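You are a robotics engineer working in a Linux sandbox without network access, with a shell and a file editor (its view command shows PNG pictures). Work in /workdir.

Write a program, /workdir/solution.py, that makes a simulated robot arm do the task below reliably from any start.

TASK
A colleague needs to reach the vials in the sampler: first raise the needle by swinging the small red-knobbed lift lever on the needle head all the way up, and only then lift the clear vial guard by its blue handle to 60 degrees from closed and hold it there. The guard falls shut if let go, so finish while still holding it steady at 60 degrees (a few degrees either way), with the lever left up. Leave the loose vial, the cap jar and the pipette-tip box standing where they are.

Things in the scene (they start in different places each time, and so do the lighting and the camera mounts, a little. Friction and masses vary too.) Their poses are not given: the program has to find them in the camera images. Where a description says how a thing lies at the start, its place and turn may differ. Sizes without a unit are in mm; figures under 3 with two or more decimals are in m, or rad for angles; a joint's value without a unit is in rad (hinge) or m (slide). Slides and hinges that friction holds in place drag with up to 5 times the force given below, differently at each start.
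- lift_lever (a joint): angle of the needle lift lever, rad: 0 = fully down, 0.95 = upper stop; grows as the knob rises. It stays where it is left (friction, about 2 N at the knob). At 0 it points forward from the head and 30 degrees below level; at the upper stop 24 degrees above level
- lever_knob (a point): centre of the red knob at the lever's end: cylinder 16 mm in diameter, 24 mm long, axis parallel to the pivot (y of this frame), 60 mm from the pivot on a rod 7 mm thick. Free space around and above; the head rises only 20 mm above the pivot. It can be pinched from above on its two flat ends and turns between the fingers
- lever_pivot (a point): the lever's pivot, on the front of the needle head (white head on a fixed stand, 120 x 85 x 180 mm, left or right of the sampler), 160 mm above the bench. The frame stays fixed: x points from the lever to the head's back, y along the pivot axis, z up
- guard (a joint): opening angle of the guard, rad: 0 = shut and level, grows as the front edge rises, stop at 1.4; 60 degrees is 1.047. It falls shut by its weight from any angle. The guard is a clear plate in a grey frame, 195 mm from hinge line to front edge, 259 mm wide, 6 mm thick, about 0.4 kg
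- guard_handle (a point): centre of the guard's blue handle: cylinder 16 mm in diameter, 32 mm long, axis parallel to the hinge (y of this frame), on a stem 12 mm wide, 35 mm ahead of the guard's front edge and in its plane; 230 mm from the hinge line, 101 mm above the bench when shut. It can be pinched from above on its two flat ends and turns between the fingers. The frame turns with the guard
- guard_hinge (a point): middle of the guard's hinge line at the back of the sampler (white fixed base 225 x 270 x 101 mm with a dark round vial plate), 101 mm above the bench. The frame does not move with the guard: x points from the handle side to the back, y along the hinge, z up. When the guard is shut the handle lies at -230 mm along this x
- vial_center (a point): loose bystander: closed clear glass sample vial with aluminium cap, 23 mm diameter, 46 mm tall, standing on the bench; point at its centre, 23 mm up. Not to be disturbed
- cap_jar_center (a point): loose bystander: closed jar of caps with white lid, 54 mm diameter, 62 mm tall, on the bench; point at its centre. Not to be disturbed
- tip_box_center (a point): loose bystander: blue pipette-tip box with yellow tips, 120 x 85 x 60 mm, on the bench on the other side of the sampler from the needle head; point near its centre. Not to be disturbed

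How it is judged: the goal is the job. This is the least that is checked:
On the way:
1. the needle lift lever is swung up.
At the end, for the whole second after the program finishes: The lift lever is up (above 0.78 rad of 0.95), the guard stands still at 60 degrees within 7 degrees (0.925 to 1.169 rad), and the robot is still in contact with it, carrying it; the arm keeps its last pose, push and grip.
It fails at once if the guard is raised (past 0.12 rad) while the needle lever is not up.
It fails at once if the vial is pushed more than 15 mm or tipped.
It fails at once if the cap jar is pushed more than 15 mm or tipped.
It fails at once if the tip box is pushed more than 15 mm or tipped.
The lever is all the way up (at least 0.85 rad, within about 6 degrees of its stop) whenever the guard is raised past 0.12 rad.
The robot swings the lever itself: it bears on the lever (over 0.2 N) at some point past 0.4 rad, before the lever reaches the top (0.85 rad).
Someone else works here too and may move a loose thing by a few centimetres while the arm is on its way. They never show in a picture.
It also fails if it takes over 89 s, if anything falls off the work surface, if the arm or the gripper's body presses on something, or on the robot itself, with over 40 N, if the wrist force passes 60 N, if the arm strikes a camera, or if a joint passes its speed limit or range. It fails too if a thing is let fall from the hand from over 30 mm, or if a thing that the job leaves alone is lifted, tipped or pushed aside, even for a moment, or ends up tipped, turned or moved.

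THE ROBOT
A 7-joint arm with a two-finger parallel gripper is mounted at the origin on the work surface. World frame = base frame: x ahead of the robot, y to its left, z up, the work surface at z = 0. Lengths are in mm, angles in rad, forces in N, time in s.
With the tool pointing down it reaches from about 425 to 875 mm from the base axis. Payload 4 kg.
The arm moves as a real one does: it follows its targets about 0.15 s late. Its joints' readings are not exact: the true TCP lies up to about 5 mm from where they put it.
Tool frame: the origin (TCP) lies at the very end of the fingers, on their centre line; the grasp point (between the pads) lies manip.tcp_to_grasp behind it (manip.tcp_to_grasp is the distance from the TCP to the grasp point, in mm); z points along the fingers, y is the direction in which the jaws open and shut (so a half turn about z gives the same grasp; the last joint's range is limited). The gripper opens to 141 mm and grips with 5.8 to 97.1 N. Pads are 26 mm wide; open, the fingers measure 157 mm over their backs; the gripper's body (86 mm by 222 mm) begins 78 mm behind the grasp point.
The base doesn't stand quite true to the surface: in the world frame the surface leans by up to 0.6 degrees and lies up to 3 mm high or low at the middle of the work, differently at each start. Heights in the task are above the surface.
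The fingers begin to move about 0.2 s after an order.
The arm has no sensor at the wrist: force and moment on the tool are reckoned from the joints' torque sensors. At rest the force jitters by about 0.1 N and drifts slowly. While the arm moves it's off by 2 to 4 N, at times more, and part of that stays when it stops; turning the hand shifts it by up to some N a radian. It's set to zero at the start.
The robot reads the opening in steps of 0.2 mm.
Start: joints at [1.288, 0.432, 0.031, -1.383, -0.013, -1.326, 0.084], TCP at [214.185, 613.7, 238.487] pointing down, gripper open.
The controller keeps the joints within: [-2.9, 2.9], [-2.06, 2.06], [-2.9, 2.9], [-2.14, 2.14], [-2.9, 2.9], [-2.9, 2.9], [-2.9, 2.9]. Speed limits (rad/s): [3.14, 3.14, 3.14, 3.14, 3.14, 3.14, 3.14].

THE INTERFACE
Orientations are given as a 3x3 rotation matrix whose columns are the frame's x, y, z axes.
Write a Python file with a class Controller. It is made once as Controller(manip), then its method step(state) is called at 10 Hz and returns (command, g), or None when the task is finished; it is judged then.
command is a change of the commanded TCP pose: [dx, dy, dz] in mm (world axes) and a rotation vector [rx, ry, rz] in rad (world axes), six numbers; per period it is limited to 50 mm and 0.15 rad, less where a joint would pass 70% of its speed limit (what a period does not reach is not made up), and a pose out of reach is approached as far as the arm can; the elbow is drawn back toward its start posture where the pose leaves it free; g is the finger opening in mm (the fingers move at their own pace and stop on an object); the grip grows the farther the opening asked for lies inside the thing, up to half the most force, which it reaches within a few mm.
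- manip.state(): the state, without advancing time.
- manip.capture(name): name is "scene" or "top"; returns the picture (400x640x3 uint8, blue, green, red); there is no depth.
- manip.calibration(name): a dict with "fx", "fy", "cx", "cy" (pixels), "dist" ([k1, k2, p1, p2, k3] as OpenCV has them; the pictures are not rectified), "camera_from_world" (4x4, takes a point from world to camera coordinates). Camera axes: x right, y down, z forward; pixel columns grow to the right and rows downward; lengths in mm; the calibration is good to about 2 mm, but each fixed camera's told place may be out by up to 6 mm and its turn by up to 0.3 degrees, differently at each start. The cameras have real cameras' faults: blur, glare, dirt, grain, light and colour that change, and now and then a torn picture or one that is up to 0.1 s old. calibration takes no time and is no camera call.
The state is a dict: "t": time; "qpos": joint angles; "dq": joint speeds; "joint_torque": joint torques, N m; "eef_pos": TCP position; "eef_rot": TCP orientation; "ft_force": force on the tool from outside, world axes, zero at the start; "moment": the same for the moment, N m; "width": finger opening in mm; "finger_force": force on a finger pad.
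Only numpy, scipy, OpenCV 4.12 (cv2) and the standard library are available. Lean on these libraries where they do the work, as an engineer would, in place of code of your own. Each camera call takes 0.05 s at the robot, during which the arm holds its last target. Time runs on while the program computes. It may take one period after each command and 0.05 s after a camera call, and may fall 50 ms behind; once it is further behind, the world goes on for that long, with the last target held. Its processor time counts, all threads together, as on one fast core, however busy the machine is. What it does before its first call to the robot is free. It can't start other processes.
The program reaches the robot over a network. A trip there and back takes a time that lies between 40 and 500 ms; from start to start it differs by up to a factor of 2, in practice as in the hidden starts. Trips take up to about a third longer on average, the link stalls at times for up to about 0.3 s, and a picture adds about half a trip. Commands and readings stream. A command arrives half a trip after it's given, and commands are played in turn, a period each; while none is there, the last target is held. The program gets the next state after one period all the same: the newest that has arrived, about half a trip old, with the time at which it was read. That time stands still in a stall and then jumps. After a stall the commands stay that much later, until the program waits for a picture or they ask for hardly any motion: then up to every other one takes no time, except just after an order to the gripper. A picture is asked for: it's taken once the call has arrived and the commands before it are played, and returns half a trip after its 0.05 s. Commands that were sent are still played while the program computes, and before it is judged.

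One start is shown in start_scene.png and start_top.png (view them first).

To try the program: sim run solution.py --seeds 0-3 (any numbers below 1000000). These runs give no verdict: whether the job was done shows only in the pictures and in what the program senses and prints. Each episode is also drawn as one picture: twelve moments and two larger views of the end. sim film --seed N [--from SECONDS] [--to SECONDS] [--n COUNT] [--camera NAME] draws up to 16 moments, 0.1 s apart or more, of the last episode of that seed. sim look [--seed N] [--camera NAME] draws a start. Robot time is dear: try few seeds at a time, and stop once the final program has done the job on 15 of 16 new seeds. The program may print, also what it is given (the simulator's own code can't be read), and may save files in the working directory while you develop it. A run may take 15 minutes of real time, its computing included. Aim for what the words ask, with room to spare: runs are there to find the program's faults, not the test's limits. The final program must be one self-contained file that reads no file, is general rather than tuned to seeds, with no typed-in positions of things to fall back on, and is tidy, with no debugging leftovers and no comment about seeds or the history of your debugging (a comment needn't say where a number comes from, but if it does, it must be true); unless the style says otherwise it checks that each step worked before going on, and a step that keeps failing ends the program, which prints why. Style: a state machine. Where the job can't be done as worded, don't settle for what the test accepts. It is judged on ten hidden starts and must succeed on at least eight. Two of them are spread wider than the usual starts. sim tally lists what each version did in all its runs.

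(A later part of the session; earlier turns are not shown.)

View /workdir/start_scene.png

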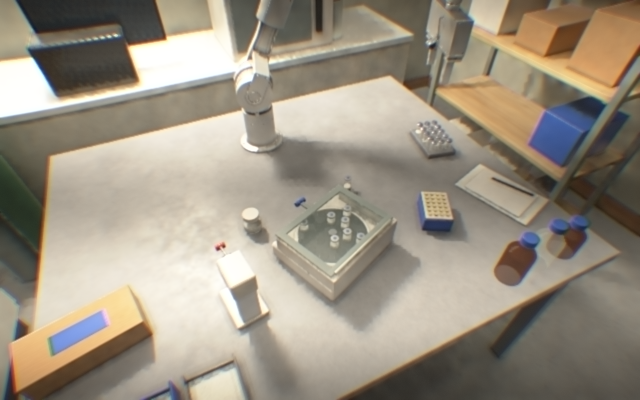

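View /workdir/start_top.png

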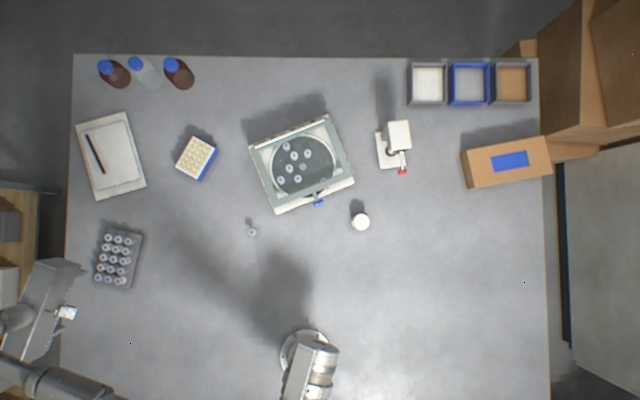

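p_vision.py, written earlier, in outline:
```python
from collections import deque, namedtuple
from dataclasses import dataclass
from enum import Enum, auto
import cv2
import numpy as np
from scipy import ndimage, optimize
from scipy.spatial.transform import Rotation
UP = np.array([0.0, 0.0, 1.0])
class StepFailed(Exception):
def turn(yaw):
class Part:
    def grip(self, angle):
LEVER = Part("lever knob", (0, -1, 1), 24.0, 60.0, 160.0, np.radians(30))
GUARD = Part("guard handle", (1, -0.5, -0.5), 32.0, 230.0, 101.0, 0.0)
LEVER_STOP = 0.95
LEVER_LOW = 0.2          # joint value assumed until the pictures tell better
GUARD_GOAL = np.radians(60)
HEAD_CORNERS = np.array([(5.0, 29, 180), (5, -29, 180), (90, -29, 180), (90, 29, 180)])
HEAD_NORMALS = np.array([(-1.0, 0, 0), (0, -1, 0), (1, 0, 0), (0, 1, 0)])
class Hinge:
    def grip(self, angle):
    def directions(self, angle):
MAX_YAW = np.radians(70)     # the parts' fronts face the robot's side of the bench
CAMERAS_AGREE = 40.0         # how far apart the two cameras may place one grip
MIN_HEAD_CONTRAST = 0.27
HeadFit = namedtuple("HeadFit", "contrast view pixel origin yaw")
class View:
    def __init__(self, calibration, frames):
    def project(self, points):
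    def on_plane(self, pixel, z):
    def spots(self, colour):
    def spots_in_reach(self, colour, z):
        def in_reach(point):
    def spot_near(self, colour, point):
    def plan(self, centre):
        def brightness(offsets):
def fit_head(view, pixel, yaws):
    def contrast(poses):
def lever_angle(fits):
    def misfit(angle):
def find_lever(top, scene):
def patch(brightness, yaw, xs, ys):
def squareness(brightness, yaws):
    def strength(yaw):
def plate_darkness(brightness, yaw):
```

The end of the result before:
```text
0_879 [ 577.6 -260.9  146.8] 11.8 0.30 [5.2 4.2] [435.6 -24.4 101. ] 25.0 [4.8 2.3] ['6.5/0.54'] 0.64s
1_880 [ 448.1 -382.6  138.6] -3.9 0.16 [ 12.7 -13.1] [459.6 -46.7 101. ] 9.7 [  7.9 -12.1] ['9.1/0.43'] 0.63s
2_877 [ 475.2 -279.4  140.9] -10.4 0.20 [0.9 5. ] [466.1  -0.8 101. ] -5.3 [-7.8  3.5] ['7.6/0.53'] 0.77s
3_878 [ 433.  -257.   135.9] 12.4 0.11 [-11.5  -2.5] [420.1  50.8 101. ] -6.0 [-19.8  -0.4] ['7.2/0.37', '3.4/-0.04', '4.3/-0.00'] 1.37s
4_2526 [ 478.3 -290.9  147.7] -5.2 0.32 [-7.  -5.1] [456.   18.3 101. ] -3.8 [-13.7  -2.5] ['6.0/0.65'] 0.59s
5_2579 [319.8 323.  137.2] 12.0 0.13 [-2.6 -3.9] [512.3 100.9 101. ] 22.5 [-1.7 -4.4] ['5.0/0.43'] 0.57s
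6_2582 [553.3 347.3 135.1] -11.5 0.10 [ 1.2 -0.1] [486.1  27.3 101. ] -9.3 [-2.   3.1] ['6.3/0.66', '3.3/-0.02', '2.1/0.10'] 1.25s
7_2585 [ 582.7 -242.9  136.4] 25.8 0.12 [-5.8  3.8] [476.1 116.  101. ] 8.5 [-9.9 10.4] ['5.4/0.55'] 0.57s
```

```bash
cd /workdir; cat > p_motion.py <<'E'


# -------------------------------------------------------------------------- arm

PERIOD = 0.1
ARM_LAG = 0.3            # time the arm takes to come to rest on a new target
POINTING_DOWN = np.diag([1.0, -1.0, -1.0])


class Arm:
    """Keeps the commanded pose and offers motions as generators of (command, opening)."""

    def __init__(self, manip):
        self.manip = manip
        self.state = None
        self.forces = deque(maxlen=3)
        self.zero = np.zeros(3)
        self.delay = 1.0     # from giving a command to seeing its result; measured in look()

    def observe(self, state):
        if self.state is None:
            self.pos, self.rot = np.array(state["eef_pos"]), np.array(state["eef_rot"])
            self.opening = state["width"]
        self.state = state
        self.forces.append(state["ft_force"])

    @property
    def force(self):
        return np.mean(self.forces, axis=0) - self.zero

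    @property
    def tcp(self):
        return np.array(self.state["eef_pos"])

    def tare(self):
        self.zero = np.mean(self.forces, axis=0)

    def look(self, camera, count=3):
        start = self.manip.state()["t"]
        frames = [self.manip.capture(camera) for _ in range(count)]
        round_trip = (self.manip.state()["t"] - start) / count / 1.2
        self.delay = np.clip(round_trip, 0.1, 0.8) + ARM_LAG
        return View(self.manip.calibration(camera), frames)

    def command(self, pos=None, rot=None):
        pos = self.pos if pos is None else pos
        rot = self.rot if rot is None else rot
        change = np.concatenate([pos - self.pos, Rotation.from_matrix(rot @ self.rot.T).as_rotvec()])
        self.pos, self.rot = pos, rot
        return change, float(self.opening)

    def wait(self, seconds):
        """Hold still for that long on the robot's clock, which stops while the link stalls."""
        until = self.state["t"] + seconds
        while self.state["t"] < until:
            yield self.command()

    def settle(self):
        """Hold still until the readings show the result of everything commanded."""
        yield from self.wait(self.delay)
        for _ in range(15):
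            before = self.tcp
            yield from self.wait(0.15)
            if np.linalg.norm(self.tcp - before) < 0.3:
                return

    def move(self, goal, speed, force_limit=None):
        """Go straight to the goal; fail if the force on the hand passes the limit."""
        start = self.pos
        for share in smooth_steps(np.linalg.norm(goal - start) / speed):
            self.check_force(force_limit)
            yield self.command(start + share * (goal - start))

    def check_force(self, limit):
        if limit is not None and np.linalg.norm(self.force) > limit:
            raise StepFailed(f"unexpected force of {np.linalg.norm(self.force):.0f} N on the hand")

    def swing(self, goal, yaw):
        """Go to the goal round the base, keeping clear of it, and turn the hand to the yaw."""
        def polar(p):
            return np.array([np.hypot(p[0], p[1]), np.arctan2(p[1], p[0]), p[2]])
        start, end, first = polar(self.pos), polar(goal), self.rot
        rotation = Rotation.from_matrix(turn(yaw) @ POINTING_DOWN @ first.T).as_rotvec()
        length = np.linalg.norm((end - start) * (1, max(start[0], end[0]), 1))
        for share in smooth_steps(max(length / 250, np.linalg.norm(rotation) / 0.6)):
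            radius, bearing, z = start + share * (end - start)
            yield self.command(np.array([radius * np.cos(bearing), radius * np.sin(bearing), z]),
                               Rotation.from_rotvec(share * rotation).as_matrix() @ first)


def smooth_steps(seconds):
    """Shares of the way, one per period, starting and ending at rest."""
    count = max(int(np.ceil(seconds / PERIOD)), 2)
    return (1 - np.cos(np.pi * np.arange(1, count + 1) / count)) / 2
E
cat > p_exp.py <<'E'

import pickle, os
class Controller:
    def __init__(s,m):
        s.arm=Arm(m); s.g=s.run(); s.log=[]; s.tag=''; s.m=m; s.pics={}
    def step(s,st):
        s.arm.observe(st)
        r=next(s.g,None)
        s.log.append((s.tag,st,s.arm.pos.copy(),s.arm.opening,s.arm.zero.copy()))
        if r is None: pickle.dump((s.log,s.H,s.pics),open('/workdir/exp_%d.pkl'%round(s.H[0].origin[0]),'wb'))
        return r
    def run(s):
        a=s.arm
        top,sc=a.look('top'),a.look('scene')
        s.H=find_lever(top,sc),find_guard(top,sc); print(s.H,a.delay)
        for H,goal in zip(s.H,(0.95,GUARD_GOAL)):
            g=H.grip(H.angle)-UP*(s.m.tcp_to_grasp+1); L=H.part.grip_length
            s.tag='swing';a.opening=L+40
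            yield from a.swing(np.r_[g[:2],240],H.yaw); yield from a.settle(); a.tare()
            s.tag='down';yield from a.move(g,60); yield from a.settle(); a.tare()
            s.tag='close'
            while a.opening>L-1:
                a.opening-=1.0; yield a.command()
                if abs(a.force@H.directions(0)[1])>12: break
            yield from a.settle()
            s.tag='centre'
            for i in range(3):
                f=a.force@H.directions(0)[1]
                d=np.sign(f)*max(a.state['width']-L,0)/2+f/30
                yield from a.move(a.pos+d*H.directions(0)[1],10); a.opening=L-1; yield from a.settle()
            s.pics[H.part.name]=s.m.capture('scene')
            s.tag='arc';p0=a.pos-H.grip(H.angle)
            for sh in smooth_steps(5):
                yield a.command(p0+H.grip(H.angle+sh*(goal-H.angle)))
                if np.linalg.norm(a.force)>30:break
            yield from a.settle()
            if H.part is LEVER:
                s.tag='over'
                for i in range(3):
                    if np.linalg.norm(a.force)>20:break
                    yield from a.move(a.pos+1.5*H.directions(goal)[2],10); yield from a.settle()
                s.tag='open';a.opening=L+40;yield from a.wait(1.2)
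                yield from a.move(np.r_[a.pos[:2],240],80)
E
cat p_vision.py p_motion.py p_exp.py > exp.py; sim run exp.py --seeds 0,3; ls . pics
```

```text
seed 0: ran (55.9 s, 0.41 s of it while the program computed)
  peaks (forces smoothed over 0.04 s; joint_speed as a share of its limit): {'wrist_N': 13.52, 'joint_speed': 0.36}
  printed:
    (Hinge(part=Part(name='lever knob', colour=(0, -1, 1), grip_length=24.0, radius=60.0, axis_height=160.0, level=np.float64(0.5235987755982988)), origin=array([ 4.86772979e+02, -2.45345724e+02,  5.68434189e-14]), yaw=np.float64(0.2168227078076225), angle=np.float64(0.1090638788767088)), Hinge(part=Part(name='guard handle', colour=(1, -0.5, -0.5), grip_length=32.0, radius=230.0, axis_height=101.0, level=0.0), origin=array([6.48982868e+02, 2.69960675e+01, 5.68434189e-14]), yaw=np.float64(-0.1047197551196629), angle=0.0)) 0.6518611111111112
seed 3: ran (51.6 s, 0.31 s of it while the program computed)
  peaks (forces smoothed over 0.04 s; joint_speed as a share of its limit): {'wrist_N': 13.91, 'joint_speed': 0.18}
  printed:
    (Hinge(part=Part(name='lever knob', colour=(0, -1, 1), grip_length=24.0, radius=60.0, axis_height=160.0, level=np.float64(0.5235987755982988)), origin=array([ 6.34907370e+02, -2.49015818e+02,  2.84217094e-14]), yaw=np.float64(0.20405263141086655), angle=np.float64(0.3026648210768652)), Hinge(part=Part(name='guard handle', colour=(1, -0.5, -0.5), grip_length=32.0, radius=230.0, axis_height=101.0, level=0.0), origin=array([644.03957403,  72.87160288,   0.        ]), yaw=np.float64(0.4363323129985778), angle=0.0)) 0.5291666666666667
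seed 0 drawn, picture: /workdir/pics/film_10_0.png
seed 3 drawn, picture: /workdir/pics/film_10_3.png
2 run
.:
data
ex.py
ex2.py
ex3.py
ex4.py
ex5.py
exp.py
exp_487.pkl
exp_635.pkl
grab.py
h.png
k.png
m_scene.png
m_top.png
mont.py
p_exp.py
p_motion.py
p_vision.py
pics
start_scene.png
start_top.png
t1.py

pics:
film_10_0.png
film_10_3.png
look_1.png
```

```bash
cd /workdir; cat > show.py <<'E'
import pickle,sys,numpy as np
from p_vision import *
class U(pickle.Unpickler):
    def find_class(s,m,n):
        return globals()[n] if n in('Hinge','Part') else super().find_class(m,n)
np.set_printoptions(precision=1,suppress=True,linewidth=200,floatmode='fixed')
log,H,pics=U(open(sys.argv[1],'rb')).load()
h=H[0];last='';k=0
for i,(tag,st,pos,op,z) in enumerate(log):
    if tag=='swing' and last=='open':h=H[1]
    k=k+1 if tag==last else 0
    last=tag
    if k%(8 if tag in('swing','open') else 3):continue
    R=turn(h.yaw).T
    print('%5.1f %-6s'%(st['t'],tag),R@(pos-h.origin),R@(st['eef_pos']-pos),'F',R@(st['ft_force']-z),'M',100*R@st['moment'],'%.1f %.1f ff %.1f'%(op,st['width'],st['finger_force']),'q4 %.2f'%st['qpos'][3])
E
python3 show.py exp_487.pkl
```

View /workdir/pics/film_10_0.png

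```text
  0.0 swing  [-82.0 896.3 236.2] [-1.0  0.8 -0.0] F [0.0 0.0 0.0] M [-0.4 -0.1 -0.5] 64.0 140.4 ff 0.0 q4 -1.39
  3.6 swing  [ -9.7 828.1 236.5] [-55.1  56.2   2.5] F [ 0.0  1.6 -1.5] M [19.5 -5.7 -5.7] 64.0 97.0 ff 0.0 q4 -1.39
  4.4 swing  [107.9 638.8 237.3] [-67.3 128.8   1.9] F [-0.3  0.3 -1.4] M [-4.3  1.1  0.2] 64.0 64.1 ff 0.0 q4 -1.43
  5.2 swing  [145.8 369.9 238.3] [ -6.8 169.3   2.0] F [ 1.4 -1.0  0.5] M [-15.2 -21.1  -2.9] 64.0 64.1 ff 0.0 q4 -1.50
  6.0 swing  [ 70.2 140.6 239.2] [ 57.7 127.8   2.3] F [ 2.6 -0.7 -2.3] M [-23.2 -42.6 -11.9] 64.0 64.1 ff 0.0 q4 -1.58
  6.8 swing  [-27.2  23.1 239.8] [55.0 55.1  2.6] F [ 1.3 -1.2 -1.6] M [-28.8 -20.8  -7.8] 64.0 64.1 ff 0.0 q4 -1.65
  7.6 swing  [-54.9   0.0 240.0] [8.6 6.0 2.4] F [ 2.6 -2.1 -1.4] M [-43.6 -44.3 -15.0] 64.0 64.1 ff 0.0 q4 -1.69
  8.4 swing  [-54.9   0.0 240.0] [2.4 1.4 2.3] F [ 1.2 -2.5  0.2] M [-42.2 -23.7  -8.5] 64.0 64.1 ff 0.0 q4 -1.70
  9.2 down   [-54.9   0.0 239.3] [1.5 0.4 3.0] F [-0.2 -0.2  0.0] M [-56.9 -16.5  -7.6] 64.0 64.1 ff 0.0 q4 -1.71
  9.5 down   [-54.9   0.0 228.9] [ 1.6  0.4 13.5] F [ 0.2 -0.0 -0.4] M [-59.0 -23.1 -11.4] 64.0 64.1 ff 0.0 q4 -1.71
  9.8 down   [-54.9   0.0 208.1] [ 1.6  0.4 30.9] F [ 0.4 -0.2  0.0] M [-61.3 -25.0 -11.4] 64.0 64.1 ff 0.0 q4 -1.72
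 10.1 down   [-54.9   0.0 181.7] [ 1.7  0.4 44.1] F [1.4 1.5 1.6] M [-26.3 -45.2 -13.5] 64.0 64.1 ff 0.0 q4 -1.74
 10.4 down   [-54.9  -0.0 155.2] [ 1.3 -0.0 45.5] F [2.0 1.0 0.3] M [-38.8 -54.6 -17.4] 64.0 64.1 ff 0.0 q4 -1.78
 10.7 down   [-54.9  -0.0 134.5] [ 1.5  0.3 39.8] F [ 1.4  1.6 -0.5] M [-32.0 -42.1 -13.6] 64.0 64.1 ff 0.0 q4 -1.82
 11.0 down   [-54.9  -0.0 124.1] [ 1.6  0.4 25.4] F [ 1.8  0.6 -0.8] M [-52.4 -49.3 -17.2] 64.0 64.1 ff 0.0 q4 -1.85
 11.3 down   [-54.9  -0.0 123.3] [1.6 0.5 8.6] F [ 0.1  0.8 -0.2] M [-43.1 -18.4  -7.3] 64.0 64.1 ff 0.0 q4 -1.87
 11.6 down   [-54.9  -0.0 123.3] [1.7 0.6 2.7] F [0.9 0.9 0.3] M [-38.7 -36.3 -12.4] 64.0 64.1 ff 0.0 q4 -1.88
 11.9 down   [-54.9  -0.0 123.3] [1.9 0.9 2.0] F [ 2.4 -0.1 -0.5] M [-59.8 -59.3 -20.4] 64.0 64.1 ff 0.0 q4 -1.88
 12.2 down   [-54.9  -0.0 123.3] [1.5 0.6 1.7] F [ 1.9  0.2 -0.8] M [-57.5 -48.7 -17.6] 64.0 64.1 ff 0.0 q4 -1.88
 12.5 close  [-54.9  -0.0 123.3] [1.4 0.6 1.3] F [ 0.5 -0.1  0.2] M [-44.9 -47.3 -16.3] 63.0 64.1 ff 0.0 q4 -1.88
 12.8 close  [-54.9  -0.0 123.3] [1.5 0.5 1.9] F [ 1.2  0.5 -0.2] M [-37.7 -59.5 -17.9] 60.0 64.1 ff 0.0 q4 -1.88
 13.1 close  [-54.9  -0.0 123.3] [1.6 0.5 2.3] F [ 0.9 -0.7  0.5] M [-55.4 -57.3 -19.5] 57.0 62.4 ff 0.0 q4 -1.88
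 13.4 close  [-54.9  -0.0 123.3] [1.5 0.5 2.3] F [ 0.3 -0.8  0.5] M [-56.7 -47.5 -16.8] 54.0 59.3 ff 0.0 q4 -1.88
 13.7 close  [-54.9  -0.0 123.3] [1.6 0.4 2.3] F [ 0.1 -0.8  0.6] M [-54.6 -40.7 -15.1] 51.0 56.3 ff 0.0 q4 -1.88
 14.0 close  [-54.9  -0.0 123.3] [1.6 0.4 2.3] F [-0.0 -0.6  0.8] M [-48.8 -38.9 -14.2] 48.0 53.5 ff 0.0 q4 -1.88
 14.3 close  [-54.9  -0.0 123.3] [1.6 0.5 2.3] F [-0.1 -0.4  0.7] M [-48.5 -38.4 -13.7] 45.0 50.3 ff 0.0 q4 -1.88
 14.6 close  [-54.9  -0.0 123.3] [1.6 0.4 2.3] F [-0.1 -0.6  0.7] M [-53.4 -38.8 -12.1] 42.0 47.2 ff 0.0 q4 -1.88
 14.9 close  [-54.9  -0.0 123.3] [1.6 0.5 2.3] F [-0.2 -0.7  0.6] M [-52.9 -39.3 -15.5] 39.0 44.4 ff 0.0 q4 -1.89
 15.2 close  [-54.9  -0.0 123.3] [1.6 0.5 2.3] F [-0.4 -0.8  0.7] M [-52.7 -35.0 -13.6] 36.0 41.4 ff 0.0 q4 -1.89
 15.5 close  [-54.9  -0.0 123.3] [1.6 0.5 2.3] F [-0.4 -1.0  0.5] M [-55.1 -33.1 -12.5] 33.0 38.4 ff 0.0 q4 -1.89
 15.8 close  [-54.9  -0.0 123.3] [1.6 0.5 2.3] F [-0.0 -0.8  0.4] M [-56.1 -37.4 -14.3] 30.0 35.3 ff 0.0 q4 -1.89
 16.1 close  [-54.9  -0.0 123.3] [1.6 0.4 2.3] F [-0.1  0.1  0.2] M [-40.9 -39.2 -13.3] 27.0 32.3 ff 0.0 q4 -1.89
 16.4 close  [-54.9  -0.0 123.3] [ 1.6 -0.4  2.4] F [ 0.1 -1.6 -1.5] M [-79.1 -47.6  -6.8] 24.0 29.3 ff 0.7 q4 -1.89
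 16.7 close  [-54.9  -0.0 123.3] [ 1.0 -1.8  2.7] F [ 2.0 -3.0 -1.6] M [-118.5  -93.3   -4.8] 23.0 26.5 ff 1.6 q4 -1.89
 17.0 close  [-54.9  -0.0 123.3] [ 0.7 -2.9  2.9] F [ 3.1 -7.8 -1.3] M [-203.4 -107.1   -7.2] 23.0 23.8 ff 34.2 q4 -1.89
 17.3 close  [-54.9  -0.0 123.3] [ 0.7 -3.0  2.9] F [ 2.1 -7.2 -0.4] M [-179.9  -87.9  -10.7] 23.0 23.8 ff 35.4 q4 -1.89
 17.5 centre [-54.9  -0.1 123.3] [ 0.7 -2.9  3.0] F [ 0.8 -8.2 -2.1] M [-200.2  -63.4  -12.5] 23.0 23.8 ff 35.4 q4 -1.89
 17.8 centre [-54.9  -0.3 123.3] [ 0.6 -2.8  3.0] F [ 0.5 -7.7 -2.7] M [-194.1  -56.1   -9.0] 23.0 23.8 ff 35.4 q4 -1.89
 18.1 centre [-54.9  -0.3 123.3] [ 0.6 -2.8  3.0] F [ 0.6 -6.9 -1.0] M [-173.9  -55.3   -9.6] 23.0 23.8 ff 35.4 q4 -1.89
 18.4 centre [-54.9  -0.3 123.3] [ 0.7 -2.8  3.0] F [ 0.2 -8.2 -0.3] M [-195.6  -49.7  -12.5] 23.0 23.8 ff 35.4 q4 -1.89
 18.7 centre [-54.9  -0.5 123.3] [ 0.6 -2.4  3.0] F [ 0.5 -9.0 -0.9] M [-213.6  -55.0  -12.2] 23.0 23.8 ff 35.4 q4 -1.89
 19.0 centre [-54.9  -0.5 123.3] [ 0.7 -2.4  3.0] F [ 0.4 -9.0 -0.5] M [-213.8  -54.4  -10.6] 23.0 23.8 ff 35.4 q4 -1.89
 19.3 centre [-54.9  -0.5 123.3] [ 0.7 -2.4  3.0] F [ 0.3 -8.0  0.4] M [-195.5  -51.1  -13.4] 23.0 23.8 ff 35.4 q4 -1.89
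 19.6 centre [-54.9  -0.5 123.3] [ 0.7 -2.5  2.9] F [ 0.4 -7.4  1.2] M [-186.1  -48.3  -13.0] 23.0 23.8 ff 35.4 q4 -1.89
 19.9 centre [-54.9  -0.8 123.3] [ 0.7 -2.2  2.9] F [ 0.2 -7.1  1.6] M [-180.7  -46.0  -12.9] 23.0 23.8 ff 35.4 q4 -1.89
 20.2 centre [-54.9  -0.8 123.3] [ 0.7 -2.2  2.9] F [ 0.6 -7.0  1.0] M [-174.8  -54.4  -14.0] 23.0 23.8 ff 35.4 q4 -1.89
 20.5 centre [-54.9  -0.8 123.3] [ 0.7 -2.2  2.9] F [ 0.5 -6.9  1.5] M [-176.7  -49.0  -15.0] 23.0 23.8 ff 35.4 q4 -1.89
 20.8 arc    [-54.9  -0.8 123.4] [ 0.7 -2.2  2.9] F [ 0.5 -7.0  1.5] M [-177.5  -49.7  -16.0] 23.0 23.8 ff 35.4 q4 -1.89
 21.5 arc    [-55.2  -0.8 124.1] [ 1.0 -2.2  2.2] F [ 0.2 -6.5  2.1] M [-167.8  -47.1  -14.5] 23.0 23.8 ff 35.4 q4 -1.89
 21.8 arc    [-55.8  -0.8 125.6] [ 1.6 -2.2  0.7] F [ 1.7 -7.1 -1.4] M [-183.8  -74.9  -17.3] 23.0 23.8 ff 35.4 q4 -1.89
 22.1 arc    [-56.7  -0.8 127.8] [ 2.3 -2.2 -1.1] F [ 1.8 -7.7 -4.3] M [-197.3  -63.0  -14.3] 23.0 23.8 ff 35.4 q4 -1.89
 22.4 arc    [-57.6  -0.8 130.8] [ 2.6 -2.1 -3.0] F [ 3.6 -8.3 -7.0] M [-221.6  -81.0  -14.2] 23.0 23.8 ff 35.4 q4 -1.89
 22.7 arc    [-58.6  -0.8 134.4] [ 2.6 -2.1 -4.5] F [  4.0 -11.0  -8.6] M [-281.7  -92.9  -12.8] 23.0 23.8 ff 35.5 q4 -1.89
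 23.0 arc    [-59.3  -0.8 138.6] [ 2.1 -2.1 -5.8] F [  3.6 -12.8  -6.3] M [-311.7  -89.1   -9.0] 23.0 23.8 ff 35.5 q4 -1.89
 23.3 arc    [-59.8  -0.8 143.1] [ 1.3 -2.1 -6.6] F [  4.4 -10.8  -7.7] M [-282.9 -103.5  -10.6] 23.0 23.8 ff 35.4 q4 -1.88
 23.6 arc    [-60.0  -0.8 147.9] [ 0.4 -2.1 -7.2] F [  2.8 -12.4  -8.8] M [-315.4  -73.4   -4.7] 23.0 23.8 ff 35.4 q4 -1.88
 23.9 arc    [-59.8  -0.8 152.6] [-0.7 -2.2 -7.4] F [  3.8 -10.4  -8.3] M [-275.5  -89.3   -7.6] 23.0 23.8 ff 35.4 q4 -1.88
 24.2 arc    [-59.2  -0.8 157.1] [-1.8 -2.2 -7.3] F [  5.0 -11.7  -7.3] M [-291.9 -108.7  -14.7] 23.0 23.8 ff 35.3 q4 -1.87
 24.5 arc    [-58.4  -0.8 161.3] [-2.8 -2.2 -7.0] F [ 2.3 -8.8 -8.2] M [-243.9  -63.2    0.4] 23.0 23.8 ff 35.3 q4 -1.86
 24.8 arc    [-57.4  -0.8 164.9] [-3.7 -2.2 -6.4] F [ 2.8 -9.8 -8.9] M [-264.0  -68.7   -2.5] 23.0 23.8 ff 35.3 q4 -1.86
 25.1 arc    [-56.4  -0.8 167.9] [-4.4 -2.2 -5.7] F [ 3.2 -9.7 -9.0] M [-257.9  -76.6   -5.3] 23.0 23.8 ff 35.2 q4 -1.85
 25.4 arc    [-55.6  -0.8 170.1] [-4.7 -2.2 -4.6] F [ 3.4 -9.6 -8.5] M [-255.1  -79.7   -6.1] 23.0 23.8 ff 35.2 q4 -1.85
 25.7 arc    [-55.0  -0.8 171.6] [-4.8 -2.2 -3.5] F [ 1.5 -9.5 -6.8] M [-247.0  -46.2    1.6] 23.0 23.8 ff 35.2 q4 -1.84
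 26.0 arc    [-54.6  -0.8 172.3] [-4.7 -2.2 -2.3] F [ 1.9 -9.0 -6.7] M [-238.4  -51.2   -2.1] 23.0 23.8 ff 35.2 q4 -1.84
 26.3 arc    [-54.6  -0.8 172.3] [-4.4 -2.2 -1.2] F [  0.3 -10.1  -9.1] M [-268.3  -20.5    2.3] 23.0 23.8 ff 35.2 q4 -1.84
 26.6 arc    [-54.6  -0.8 172.3] [-4.3 -2.2 -0.9] F [ -0.2 -10.8  -9.2] M [-279.2   -7.7    2.7] 23.0 23.8 ff 35.2 q4 -1.84
 26.9 arc    [-54.6  -0.8 172.3] [-4.3 -2.2 -0.8] F [ -0.3 -11.0  -9.2] M [-283.2   -6.1    4.0] 23.0 23.8 ff 35.2 q4 -1.84
 27.2 over   [-54.3  -0.8 173.0] [-4.6 -2.2 -1.5] F [ -0.3 -10.8  -9.3] M [-281.6   -9.0    1.6] 23.0 23.8 ff 35.2 q4 -1.84
 27.5 over   [-54.0  -0.8 173.7] [-4.9 -2.2 -2.2] F [ -0.2 -10.8  -9.3] M [-277.0   -8.0    2.0] 23.0 23.8 ff 35.2 q4 -1.84
 27.8 over   [-54.0  -0.8 173.7] [-4.7 -2.2 -1.4] F [ -0.7 -10.2  -9.2] M [-270.9   -1.0    5.6] 23.0 23.8 ff 35.2 q4 -1.83
 28.1 over   [-54.0  -0.8 173.7] [-4.6 -2.2 -0.9] F [-0.9 -9.4 -8.4] M [-253.9    0.7    7.1] 23.0 23.8 ff 35.2 q4 -1.83
 28.4 over   [-53.4  -0.8 175.0] [-5.2 -2.2 -2.2] F [-0.6 -9.5 -8.4] M [-253.9   -1.9    6.0] 23.0 23.8 ff 35.2 q4 -1.83
 28.7 over   [-53.4  -0.8 175.0] [-5.2 -2.2 -2.3] F [-0.2 -9.5 -8.6] M [-255.2   -9.1    3.9] 23.0 23.8 ff 35.2 q4 -1.83
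 29.0 over   [-53.4  -0.8 175.0] [-4.8 -2.2 -1.1] F [ 0.0 -9.5 -8.1] M [-254.6  -12.7    1.5] 23.0 23.8 ff 35.2 q4 -1.83
 29.3 over   [-53.4  -0.8 175.0] [-4.7 -2.2 -1.0] F [ -0.2 -10.4  -8.4] M [-269.8   -6.8    1.8] 23.0 23.8 ff 35.2 q4 -1.83
 29.6 over   [-52.8  -0.8 176.4] [-5.4 -2.2 -2.3] F [ -0.2 -10.3  -8.7] M [-271.8   -5.2    1.1] 23.0 23.8 ff 35.2 q4 -1.83
 29.9 over   [-52.8  -0.8 176.4] [-5.3 -2.2 -2.2] F [ -0.6 -10.1  -8.8] M [-266.1    1.4    4.1] 23.0 23.8 ff 35.2 q4 -1.83
 30.1 over   [-52.8  -0.8 176.4] [-4.9 -2.2 -1.1] F [  0.6 -10.0  -7.9] M [-261.8  -21.9   -2.7] 23.0 23.8 ff 35.2 q4 -1.83
 30.5 over   [-52.8  -0.8 176.4] [-4.9 -2.2 -1.0] F [  0.9 -10.1  -8.2] M [-264.2  -23.6   -2.5] 23.0 23.8 ff 35.2 q4 -1.83
 30.6 open   [-52.8  -0.8 176.4] [-4.9 -2.2 -1.0] F [  0.7 -10.1  -8.2] M [-264.7  -22.3   -2.6] 64.0 23.8 ff 35.2 q4 -1.83
 31.4 open   [-52.8  -0.8 176.4] [3.3 6.5 0.7] F [ 1.5 -0.6 -1.4] M [-64.7 -45.5  -9.9] 64.0 55.6 ff 0.0 q4 -1.82
 32.2 open   [-52.8  -0.8 208.2] [  4.6   5.1 -29.6] F [-0.5 -0.4  0.3] M [-46.4 -30.8 -12.7] 64.0 64.1 ff 0.0 q4 -1.82
 32.7 swing  [-181.9 -301.0  240.0] [  1.1  -2.6 -37.9] F [ 0.4 -0.2 -0.3] M [-32.6 -59.5 -16.2] 72.0 64.1 ff 0.0 q4 -1.79
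 33.5 swing  [-196.3  -76.7  240.0] [  20.7 -190.0    4.5] F [ 0.4 -1.8  0.3] M [-50.6 -58.0 -15.8] 72.0 72.0 ff 0.0 q4 -1.75
 34.3 swing  [-230.0    0.0  240.0] [ 16.7 -25.2   5.0] F [-0.6 -1.5 -0.2] M [-62.5 -43.7 -16.7] 72.0 72.0 ff 0.0 q4 -1.91
 35.1 swing  [-230.0    0.0  240.0] [0.5 0.5 2.5] F [ 1.0 -1.8 -0.8] M [-61.3 -65.0 -22.2] 72.0 72.0 ff 0.0 q4 -1.93
 35.9 swing  [-230.0    0.0  240.0] [1.3 1.0 2.3] F [-1.0 -3.1  0.5] M [-79.4 -36.3 -15.5] 72.0 72.0 ff 0.0 q4 -1.92
 36.0 down   [-230.0    0.0  239.4] [1.4 1.0 2.8] F [ 0.1 -0.1  0.6] M [-75.4 -39.6 -16.1] 72.0 72.0 ff 0.0 q4 -1.92
 36.3 down   [-230.0    0.0  231.3] [ 1.4  1.0 11.0] F [0.5 0.4 0.2] M [-70.0 -44.3 -16.4] 72.0 72.0 ff 0.0 q4 -1.91
 36.6 down   [-230.0    0.0  214.5] [ 1.8  1.1 27.1] F [-0.3  1.5  0.0] M [-54.8 -32.6 -13.0] 72.0 72.0 ff 0.0 q4 -1.91
 36.9 down   [-230.0    0.0  191.1] [ 2.7  1.4 42.5] F [ 1.9  1.2 -0.4] M [-60.5 -66.1 -21.2] 72.0 72.0 ff 0.0 q4 -1.92
 37.2 down   [-230.0    0.0  164.2] [ 1.7  1.0 51.3] F [0.7 0.3 0.7] M [-69.3 -47.6 -18.4] 72.0 72.0 ff 0.0 q4 -1.95
 37.5 down   [-230.0    0.0  137.4] [ 1.5  1.0 54.5] F [0.5 1.5 0.0] M [-53.4 -44.5 -14.4] 72.0 72.0 ff 0.0 q4 -1.99
 37.8 down   [-230.0    0.0  114.0] [ 1.5  1.0 50.3] F [ 1.7  1.3 -0.9] M [-59.3 -62.6 -19.9] 72.0 72.0 ff 0.0 q4 -2.03
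 38.1 down   [-230.0    0.0   97.2] [ 1.4  1.0 40.6] F [ 1.7 -0.9 -1.5] M [-97.9 -64.1 -23.6] 72.0 72.0 ff 0.0 q4 -2.06
 38.4 down   [-230.0    0.0   89.1] [ 1.4  1.0 26.0] F [ 2.2  0.6 -0.5] M [-72.1 -72.1 -24.0] 72.0 72.0 ff 0.0 q4 -2.08
 38.7 down   [-230.0    0.0   88.5] [ 1.4  1.0 10.8] F [2.1 1.1 0.0] M [-61.4 -73.6 -22.9] 72.0 72.0 ff 0.0 q4 -2.10
 39.0 down   [-230.0    0.0   88.5] [1.3 1.0 3.1] F [ 1.0  2.0 -0.0] M [-45.5 -53.4 -17.0] 72.0 72.0 ff 0.0 q4 -2.11
 39.3 down   [-230.0    0.0   88.5] [1.3 0.9 2.3] F [ 0.3  2.5 -0.1] M [-36.3 -42.4 -13.1] 72.0 72.0 ff 0.0 q4 -2.11
 39.5 close  [-230.0    0.0   88.5] [1.1 0.8 2.2] F [-0.2  0.2 -0.1] M [-29.7 -40.8 -13.5] 71.0 72.0 ff 0.0 q4 -2.11
 39.8 close  [-230.0    0.0   88.5] [0.9 0.8 2.0] F [0.5 0.3 0.9] M [-24.6 -52.4 -16.4] 68.0 72.0 ff 0.0 q4 -2.11
 40.1 close  [-230.0    0.0   88.5] [0.6 0.7 1.9] F [ 0.3  0.1 -0.4] M [-33.4 -48.6 -15.0] 65.0 71.3 ff 0.0 q4 -2.11
 40.4 close  [-230.0    0.0   88.5] [0.5 0.6 1.8] F [ 0.0  0.0 -0.3] M [-32.2 -43.4 -13.5] 62.0 68.2 ff 0.0 q4 -2.11
 40.7 close  [-230.0    0.0   88.5] [1.2 0.9 2.2] F [0.4 0.2 0.5] M [-27.5 -51.5 -15.2] 59.0 65.4 ff 0.0 q4 -2.10
 41.0 close  [-230.0    0.0   88.5] [1.4 0.9 2.3] F [-0.4  0.5  0.4] M [-23.8 -37.1 -10.5] 56.0 62.4 ff 0.0 q4 -2.10
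 41.3 close  [-230.0    0.0   88.5] [1.4 1.0 2.3] F [0.1 0.3 0.3] M [-26.9 -45.1 -13.5] 53.0 59.3 ff 0.0 q4 -2.10
 41.6 close  [-230.0    0.0   88.5] [1.4 0.9 2.3] F [0.1 0.6 0.0] M [-23.7 -42.8 -13.0] 50.0 56.3 ff 0.0 q4 -2.10
 41.9 close  [-230.0    0.0   88.5] [1.4 1.0 2.3] F [0.1 0.5 0.1] M [-24.1 -44.5 -12.1] 47.0 53.3 ff 0.0 q4 -2.10
 42.2 close  [-230.0    0.0   88.5] [1.4 1.0 2.3] F [ 0.2  0.4 -0.2] M [-27.8 -46.3 -13.7] 44.0 50.3 ff 0.0 q4 -2.10
 42.5 close  [-230.0    0.0   88.5] [1.5 0.9 2.3] F [0.2 0.4 0.1] M [-28.3 -45.5 -13.9] 41.0 47.2 ff 0.0 q4 -2.10
 42.8 close  [-230.0    0.0   88.5] [1.4 1.0 2.3] F [0.4 0.3 0.1] M [-26.1 -48.3 -14.0] 38.0 44.2 ff 0.0 q4 -2.10
 43.1 close  [-230.0    0.0   88.5] [1.4 1.0 2.3] F [0.4 0.3 0.1] M [-26.8 -49.2 -14.8] 35.0 41.2 ff 0.0 q4 -2.10
 43.4 close  [-230.0    0.0   88.5] [1.5 0.9 2.3] F [-0.1 -0.5 -0.2] M [-46.4 -41.5 -13.3] 32.0 38.4 ff 0.4 q4 -2.10
 43.7 close  [-230.0    0.0   88.5] [ 1.8 -0.7  2.3] F [-0.8 -0.7 -0.2] M [-44.5 -28.6 -10.2] 31.0 35.3 ff 0.0 q4 -2.10
 44.0 close  [-230.0    0.0   88.5] [ 1.9 -2.0  2.4] F [ 2.9 -5.5 -1.4] M [-133.9  -98.8  -20.4] 31.0 32.3 ff 1.4 q4 -2.10
 44.3 close  [-230.0    0.0   88.5] [ 1.8 -2.2  2.5] F [ 1.6 -6.9 -3.6] M [-129.3  -72.5  -26.8] 31.0 31.8 ff 34.5 q4 -2.10
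 44.5 centre [-230.0   -0.1   88.5] [ 1.8 -2.1  2.5] F [ 1.1 -7.6 -3.9] M [-136.7  -64.7  -34.3] 31.0 31.8 ff 34.5 q4 -2.10
 44.8 centre [-230.0   -0.2   88.5] [ 1.8 -2.0  2.5] F [ 1.1 -8.2 -3.5] M [-144.2  -63.8  -35.7] 31.0 31.8 ff 34.5 q4 -2.10
 45.1 centre [-230.0   -0.2   88.5] [ 1.8 -2.0  2.5] F [ 1.3 -8.5 -3.7] M [-151.8  -67.2  -36.9] 31.0 31.8 ff 34.5 q4 -2.10
 45.4 centre [-230.0   -0.2   88.5] [ 1.8 -2.0  2.5] F [ 1.2 -8.5 -3.8] M [-153.1  -66.6  -37.6] 31.0 31.8 ff 34.5 q4 -2.10
 45.7 centre [-230.0   -0.5   88.5] [ 1.8 -1.7  2.5] F [ 1.5 -9.3 -3.7] M [-167.1  -72.0  -38.7] 31.0 31.8 ff 34.6 q4 -2.10
 46.0 centre [-230.0   -0.5   88.5] [ 1.8 -1.7  2.5] F [ 1.6 -9.4 -3.8] M [-172.3  -73.6  -40.4] 31.0 31.8 ff 34.6 q4 -2.10
 46.3 centre [-230.0   -0.5   88.5] [ 1.8 -1.7  2.5] F [ 1.5 -9.5 -3.7] M [-174.1  -73.1  -41.6] 31.0 31.8 ff 34.6 q4 -2.10
 46.6 centre [-230.0   -0.5   88.5] [ 1.8 -1.7  2.5] F [ 1.5 -9.8 -3.8] M [-174.6  -71.4  -39.9] 31.0 31.8 ff 34.6 q4 -2.10
 46.9 centre [-230.0   -0.9   88.5] [ 1.8 -1.3  2.5] F [ 1.4 -9.6 -3.7] M [-174.7  -73.7  -40.7] 31.0 31.8 ff 34.6 q4 -2.10
 47.2 centre [-230.0   -0.9   88.5] [ 1.8 -1.4  2.5] F [ 1.2 -8.8 -3.8] M [-156.7  -67.5  -38.9] 31.0 31.8 ff 34.5 q4 -2.10
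 47.5 centre [-230.0   -0.9   88.5] [ 1.8 -1.4  2.5] F [ 1.5 -8.5 -3.7] M [-155.3  -73.5  -41.5] 31.0 31.8 ff 34.6 q4 -2.10
 47.8 arc    [-230.0   -0.9   88.7] [ 1.8 -1.4  2.3] F [ 1.5 -8.6 -3.5] M [-156.1  -75.5  -42.6] 31.0 31.8 ff 34.6 q4 -2.10
 48.6 arc    [-230.0   -0.9   92.3] [ 1.8 -1.4 -1.3] F [ 1.7 -8.7 -3.5] M [-156.5  -78.0  -42.0] 31.0 31.8 ff 34.6 q4 -2.10
 48.9 arc    [-229.7   -0.9  100.0] [ 1.5 -1.4 -8.4] F [ 2.8 -8.1 -3.5] M [-145.4  -96.6  -42.0] 31.0 31.8 ff 34.6 q4 -2.10
 49.2 arc    [-228.9   -0.9  111.5] [  0.6  -1.4 -16.6] F [ 4.3 -7.9 -4.1] M [-137.0 -112.3  -33.2] 31.0 31.8 ff 34.6 q4 -2.09
 49.5 arc    [-226.9   -0.9  126.3] [ -1.1  -1.4 -22.3] F [ 4.6 -8.8 -5.4] M [-190.1 -110.5  -16.4] 31.0 31.8 ff 34.6 q4 -2.08
 49.8 arc    [-223.2   -0.9  143.9] [ -3.7  -1.5 -27.6] F [ 5.5 -8.3 -4.0] M [-183.3 -124.7  -19.0] 31.0 31.8 ff 34.7 q4 -2.07
 50.1 arc    [-217.5   -0.9  163.2] [ -7.3  -1.6 -31.3] F [  3.9 -10.2  -5.1] M [-217.6  -97.5  -12.9] 31.0 31.8 ff 34.8 q4 -2.04
 50.4 arc    [-209.5   -0.9  183.4] [-11.3  -1.7 -33.0] F [  3.4 -10.8  -5.5] M [-232.3  -87.7  -12.4] 31.0 31.8 ff 35.0 q4 -2.01
 50.7 arc    [-199.2   -0.9  203.5] [-15.8  -1.8 -34.1] F [  3.2 -10.7  -7.2] M [-231.9  -79.4   -0.6] 31.0 31.8 ff 34.9 q4 -1.97
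 51.0 arc    [-187.0   -0.9  222.5] [-21.0  -1.9 -35.3] F [ 2.5 -8.6 -4.8] M [-183.8  -63.0    3.8] 31.0 31.8 ff 34.8 q4 -1.93
 51.3 arc    [-173.5   -0.9  239.5] [-27.4  -2.0 -38.0] F [ 3.9 -7.5 -6.3] M [-164.2  -86.9   -7.8] 31.0 31.8 ff 34.7 q4 -1.89
 51.6 arc    [-159.6   -0.9  254.2] [-28.5  -2.1 -31.5] F [ 3.0 -7.6 -6.7] M [-172.0  -70.3   -7.8] 31.0 31.8 ff 34.6 q4 -1.84
 51.9 arc    [-146.2   -0.9  266.1] [-29.0  -2.2 -26.3] F [ 2.9 -7.3 -7.0] M [-154.6  -67.9   -9.4] 31.0 31.8 ff 34.6 q4 -1.79
 52.2 arc    [-134.3   -0.9  275.2] [-27.9  -2.3 -21.0] F [ 0.7 -6.7 -5.8] M [-155.3  -18.5   -3.4] 31.0 31.8 ff 34.6 q4 -1.73
 52.5 arc    [-124.8   -0.9  281.7] [-24.2  -2.3 -15.0] F [-2.1 -6.9 -3.2] M [-152.1   33.0   -1.7] 31.0 31.8 ff 34.6 q4 -1.68
 52.8 arc    [-118.3   -0.9  285.8] [-19.3  -2.4  -9.8] F [-1.0 -7.2 -1.4] M [-155.9   22.5   -9.7] 31.0 31.8 ff 34.6 q4 -1.64
 53.1 arc    [-115.2   -0.9  287.6] [-12.8  -2.4  -4.7] F [-3.4 -6.4  0.5] M [-141.6   65.4   -1.2] 31.0 31.8 ff 34.6 q4 -1.61
 53.4 arc    [-115.0   -0.9  287.7] [-6.3 -2.4 -0.4] F [-3.8 -6.5  1.7] M [-149.9   72.1   -1.1] 31.0 31.8 ff 34.6 q4 -1.59
 53.7 arc    [-115.0   -0.9  287.7] [-3.2 -2.4  1.5] F [-4.0 -9.2 -1.1] M [-218.7   80.5    1.9] 31.0 31.8 ff 34.6 q4 -1.58
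 54.0 arc    [-115.0   -0.9  287.7] [-2.9 -2.4  1.7] F [-4.8 -8.8  1.5] M [-203.5   96.3   -3.6] 31.0 31.8 ff 34.6 q4 -1.58
```

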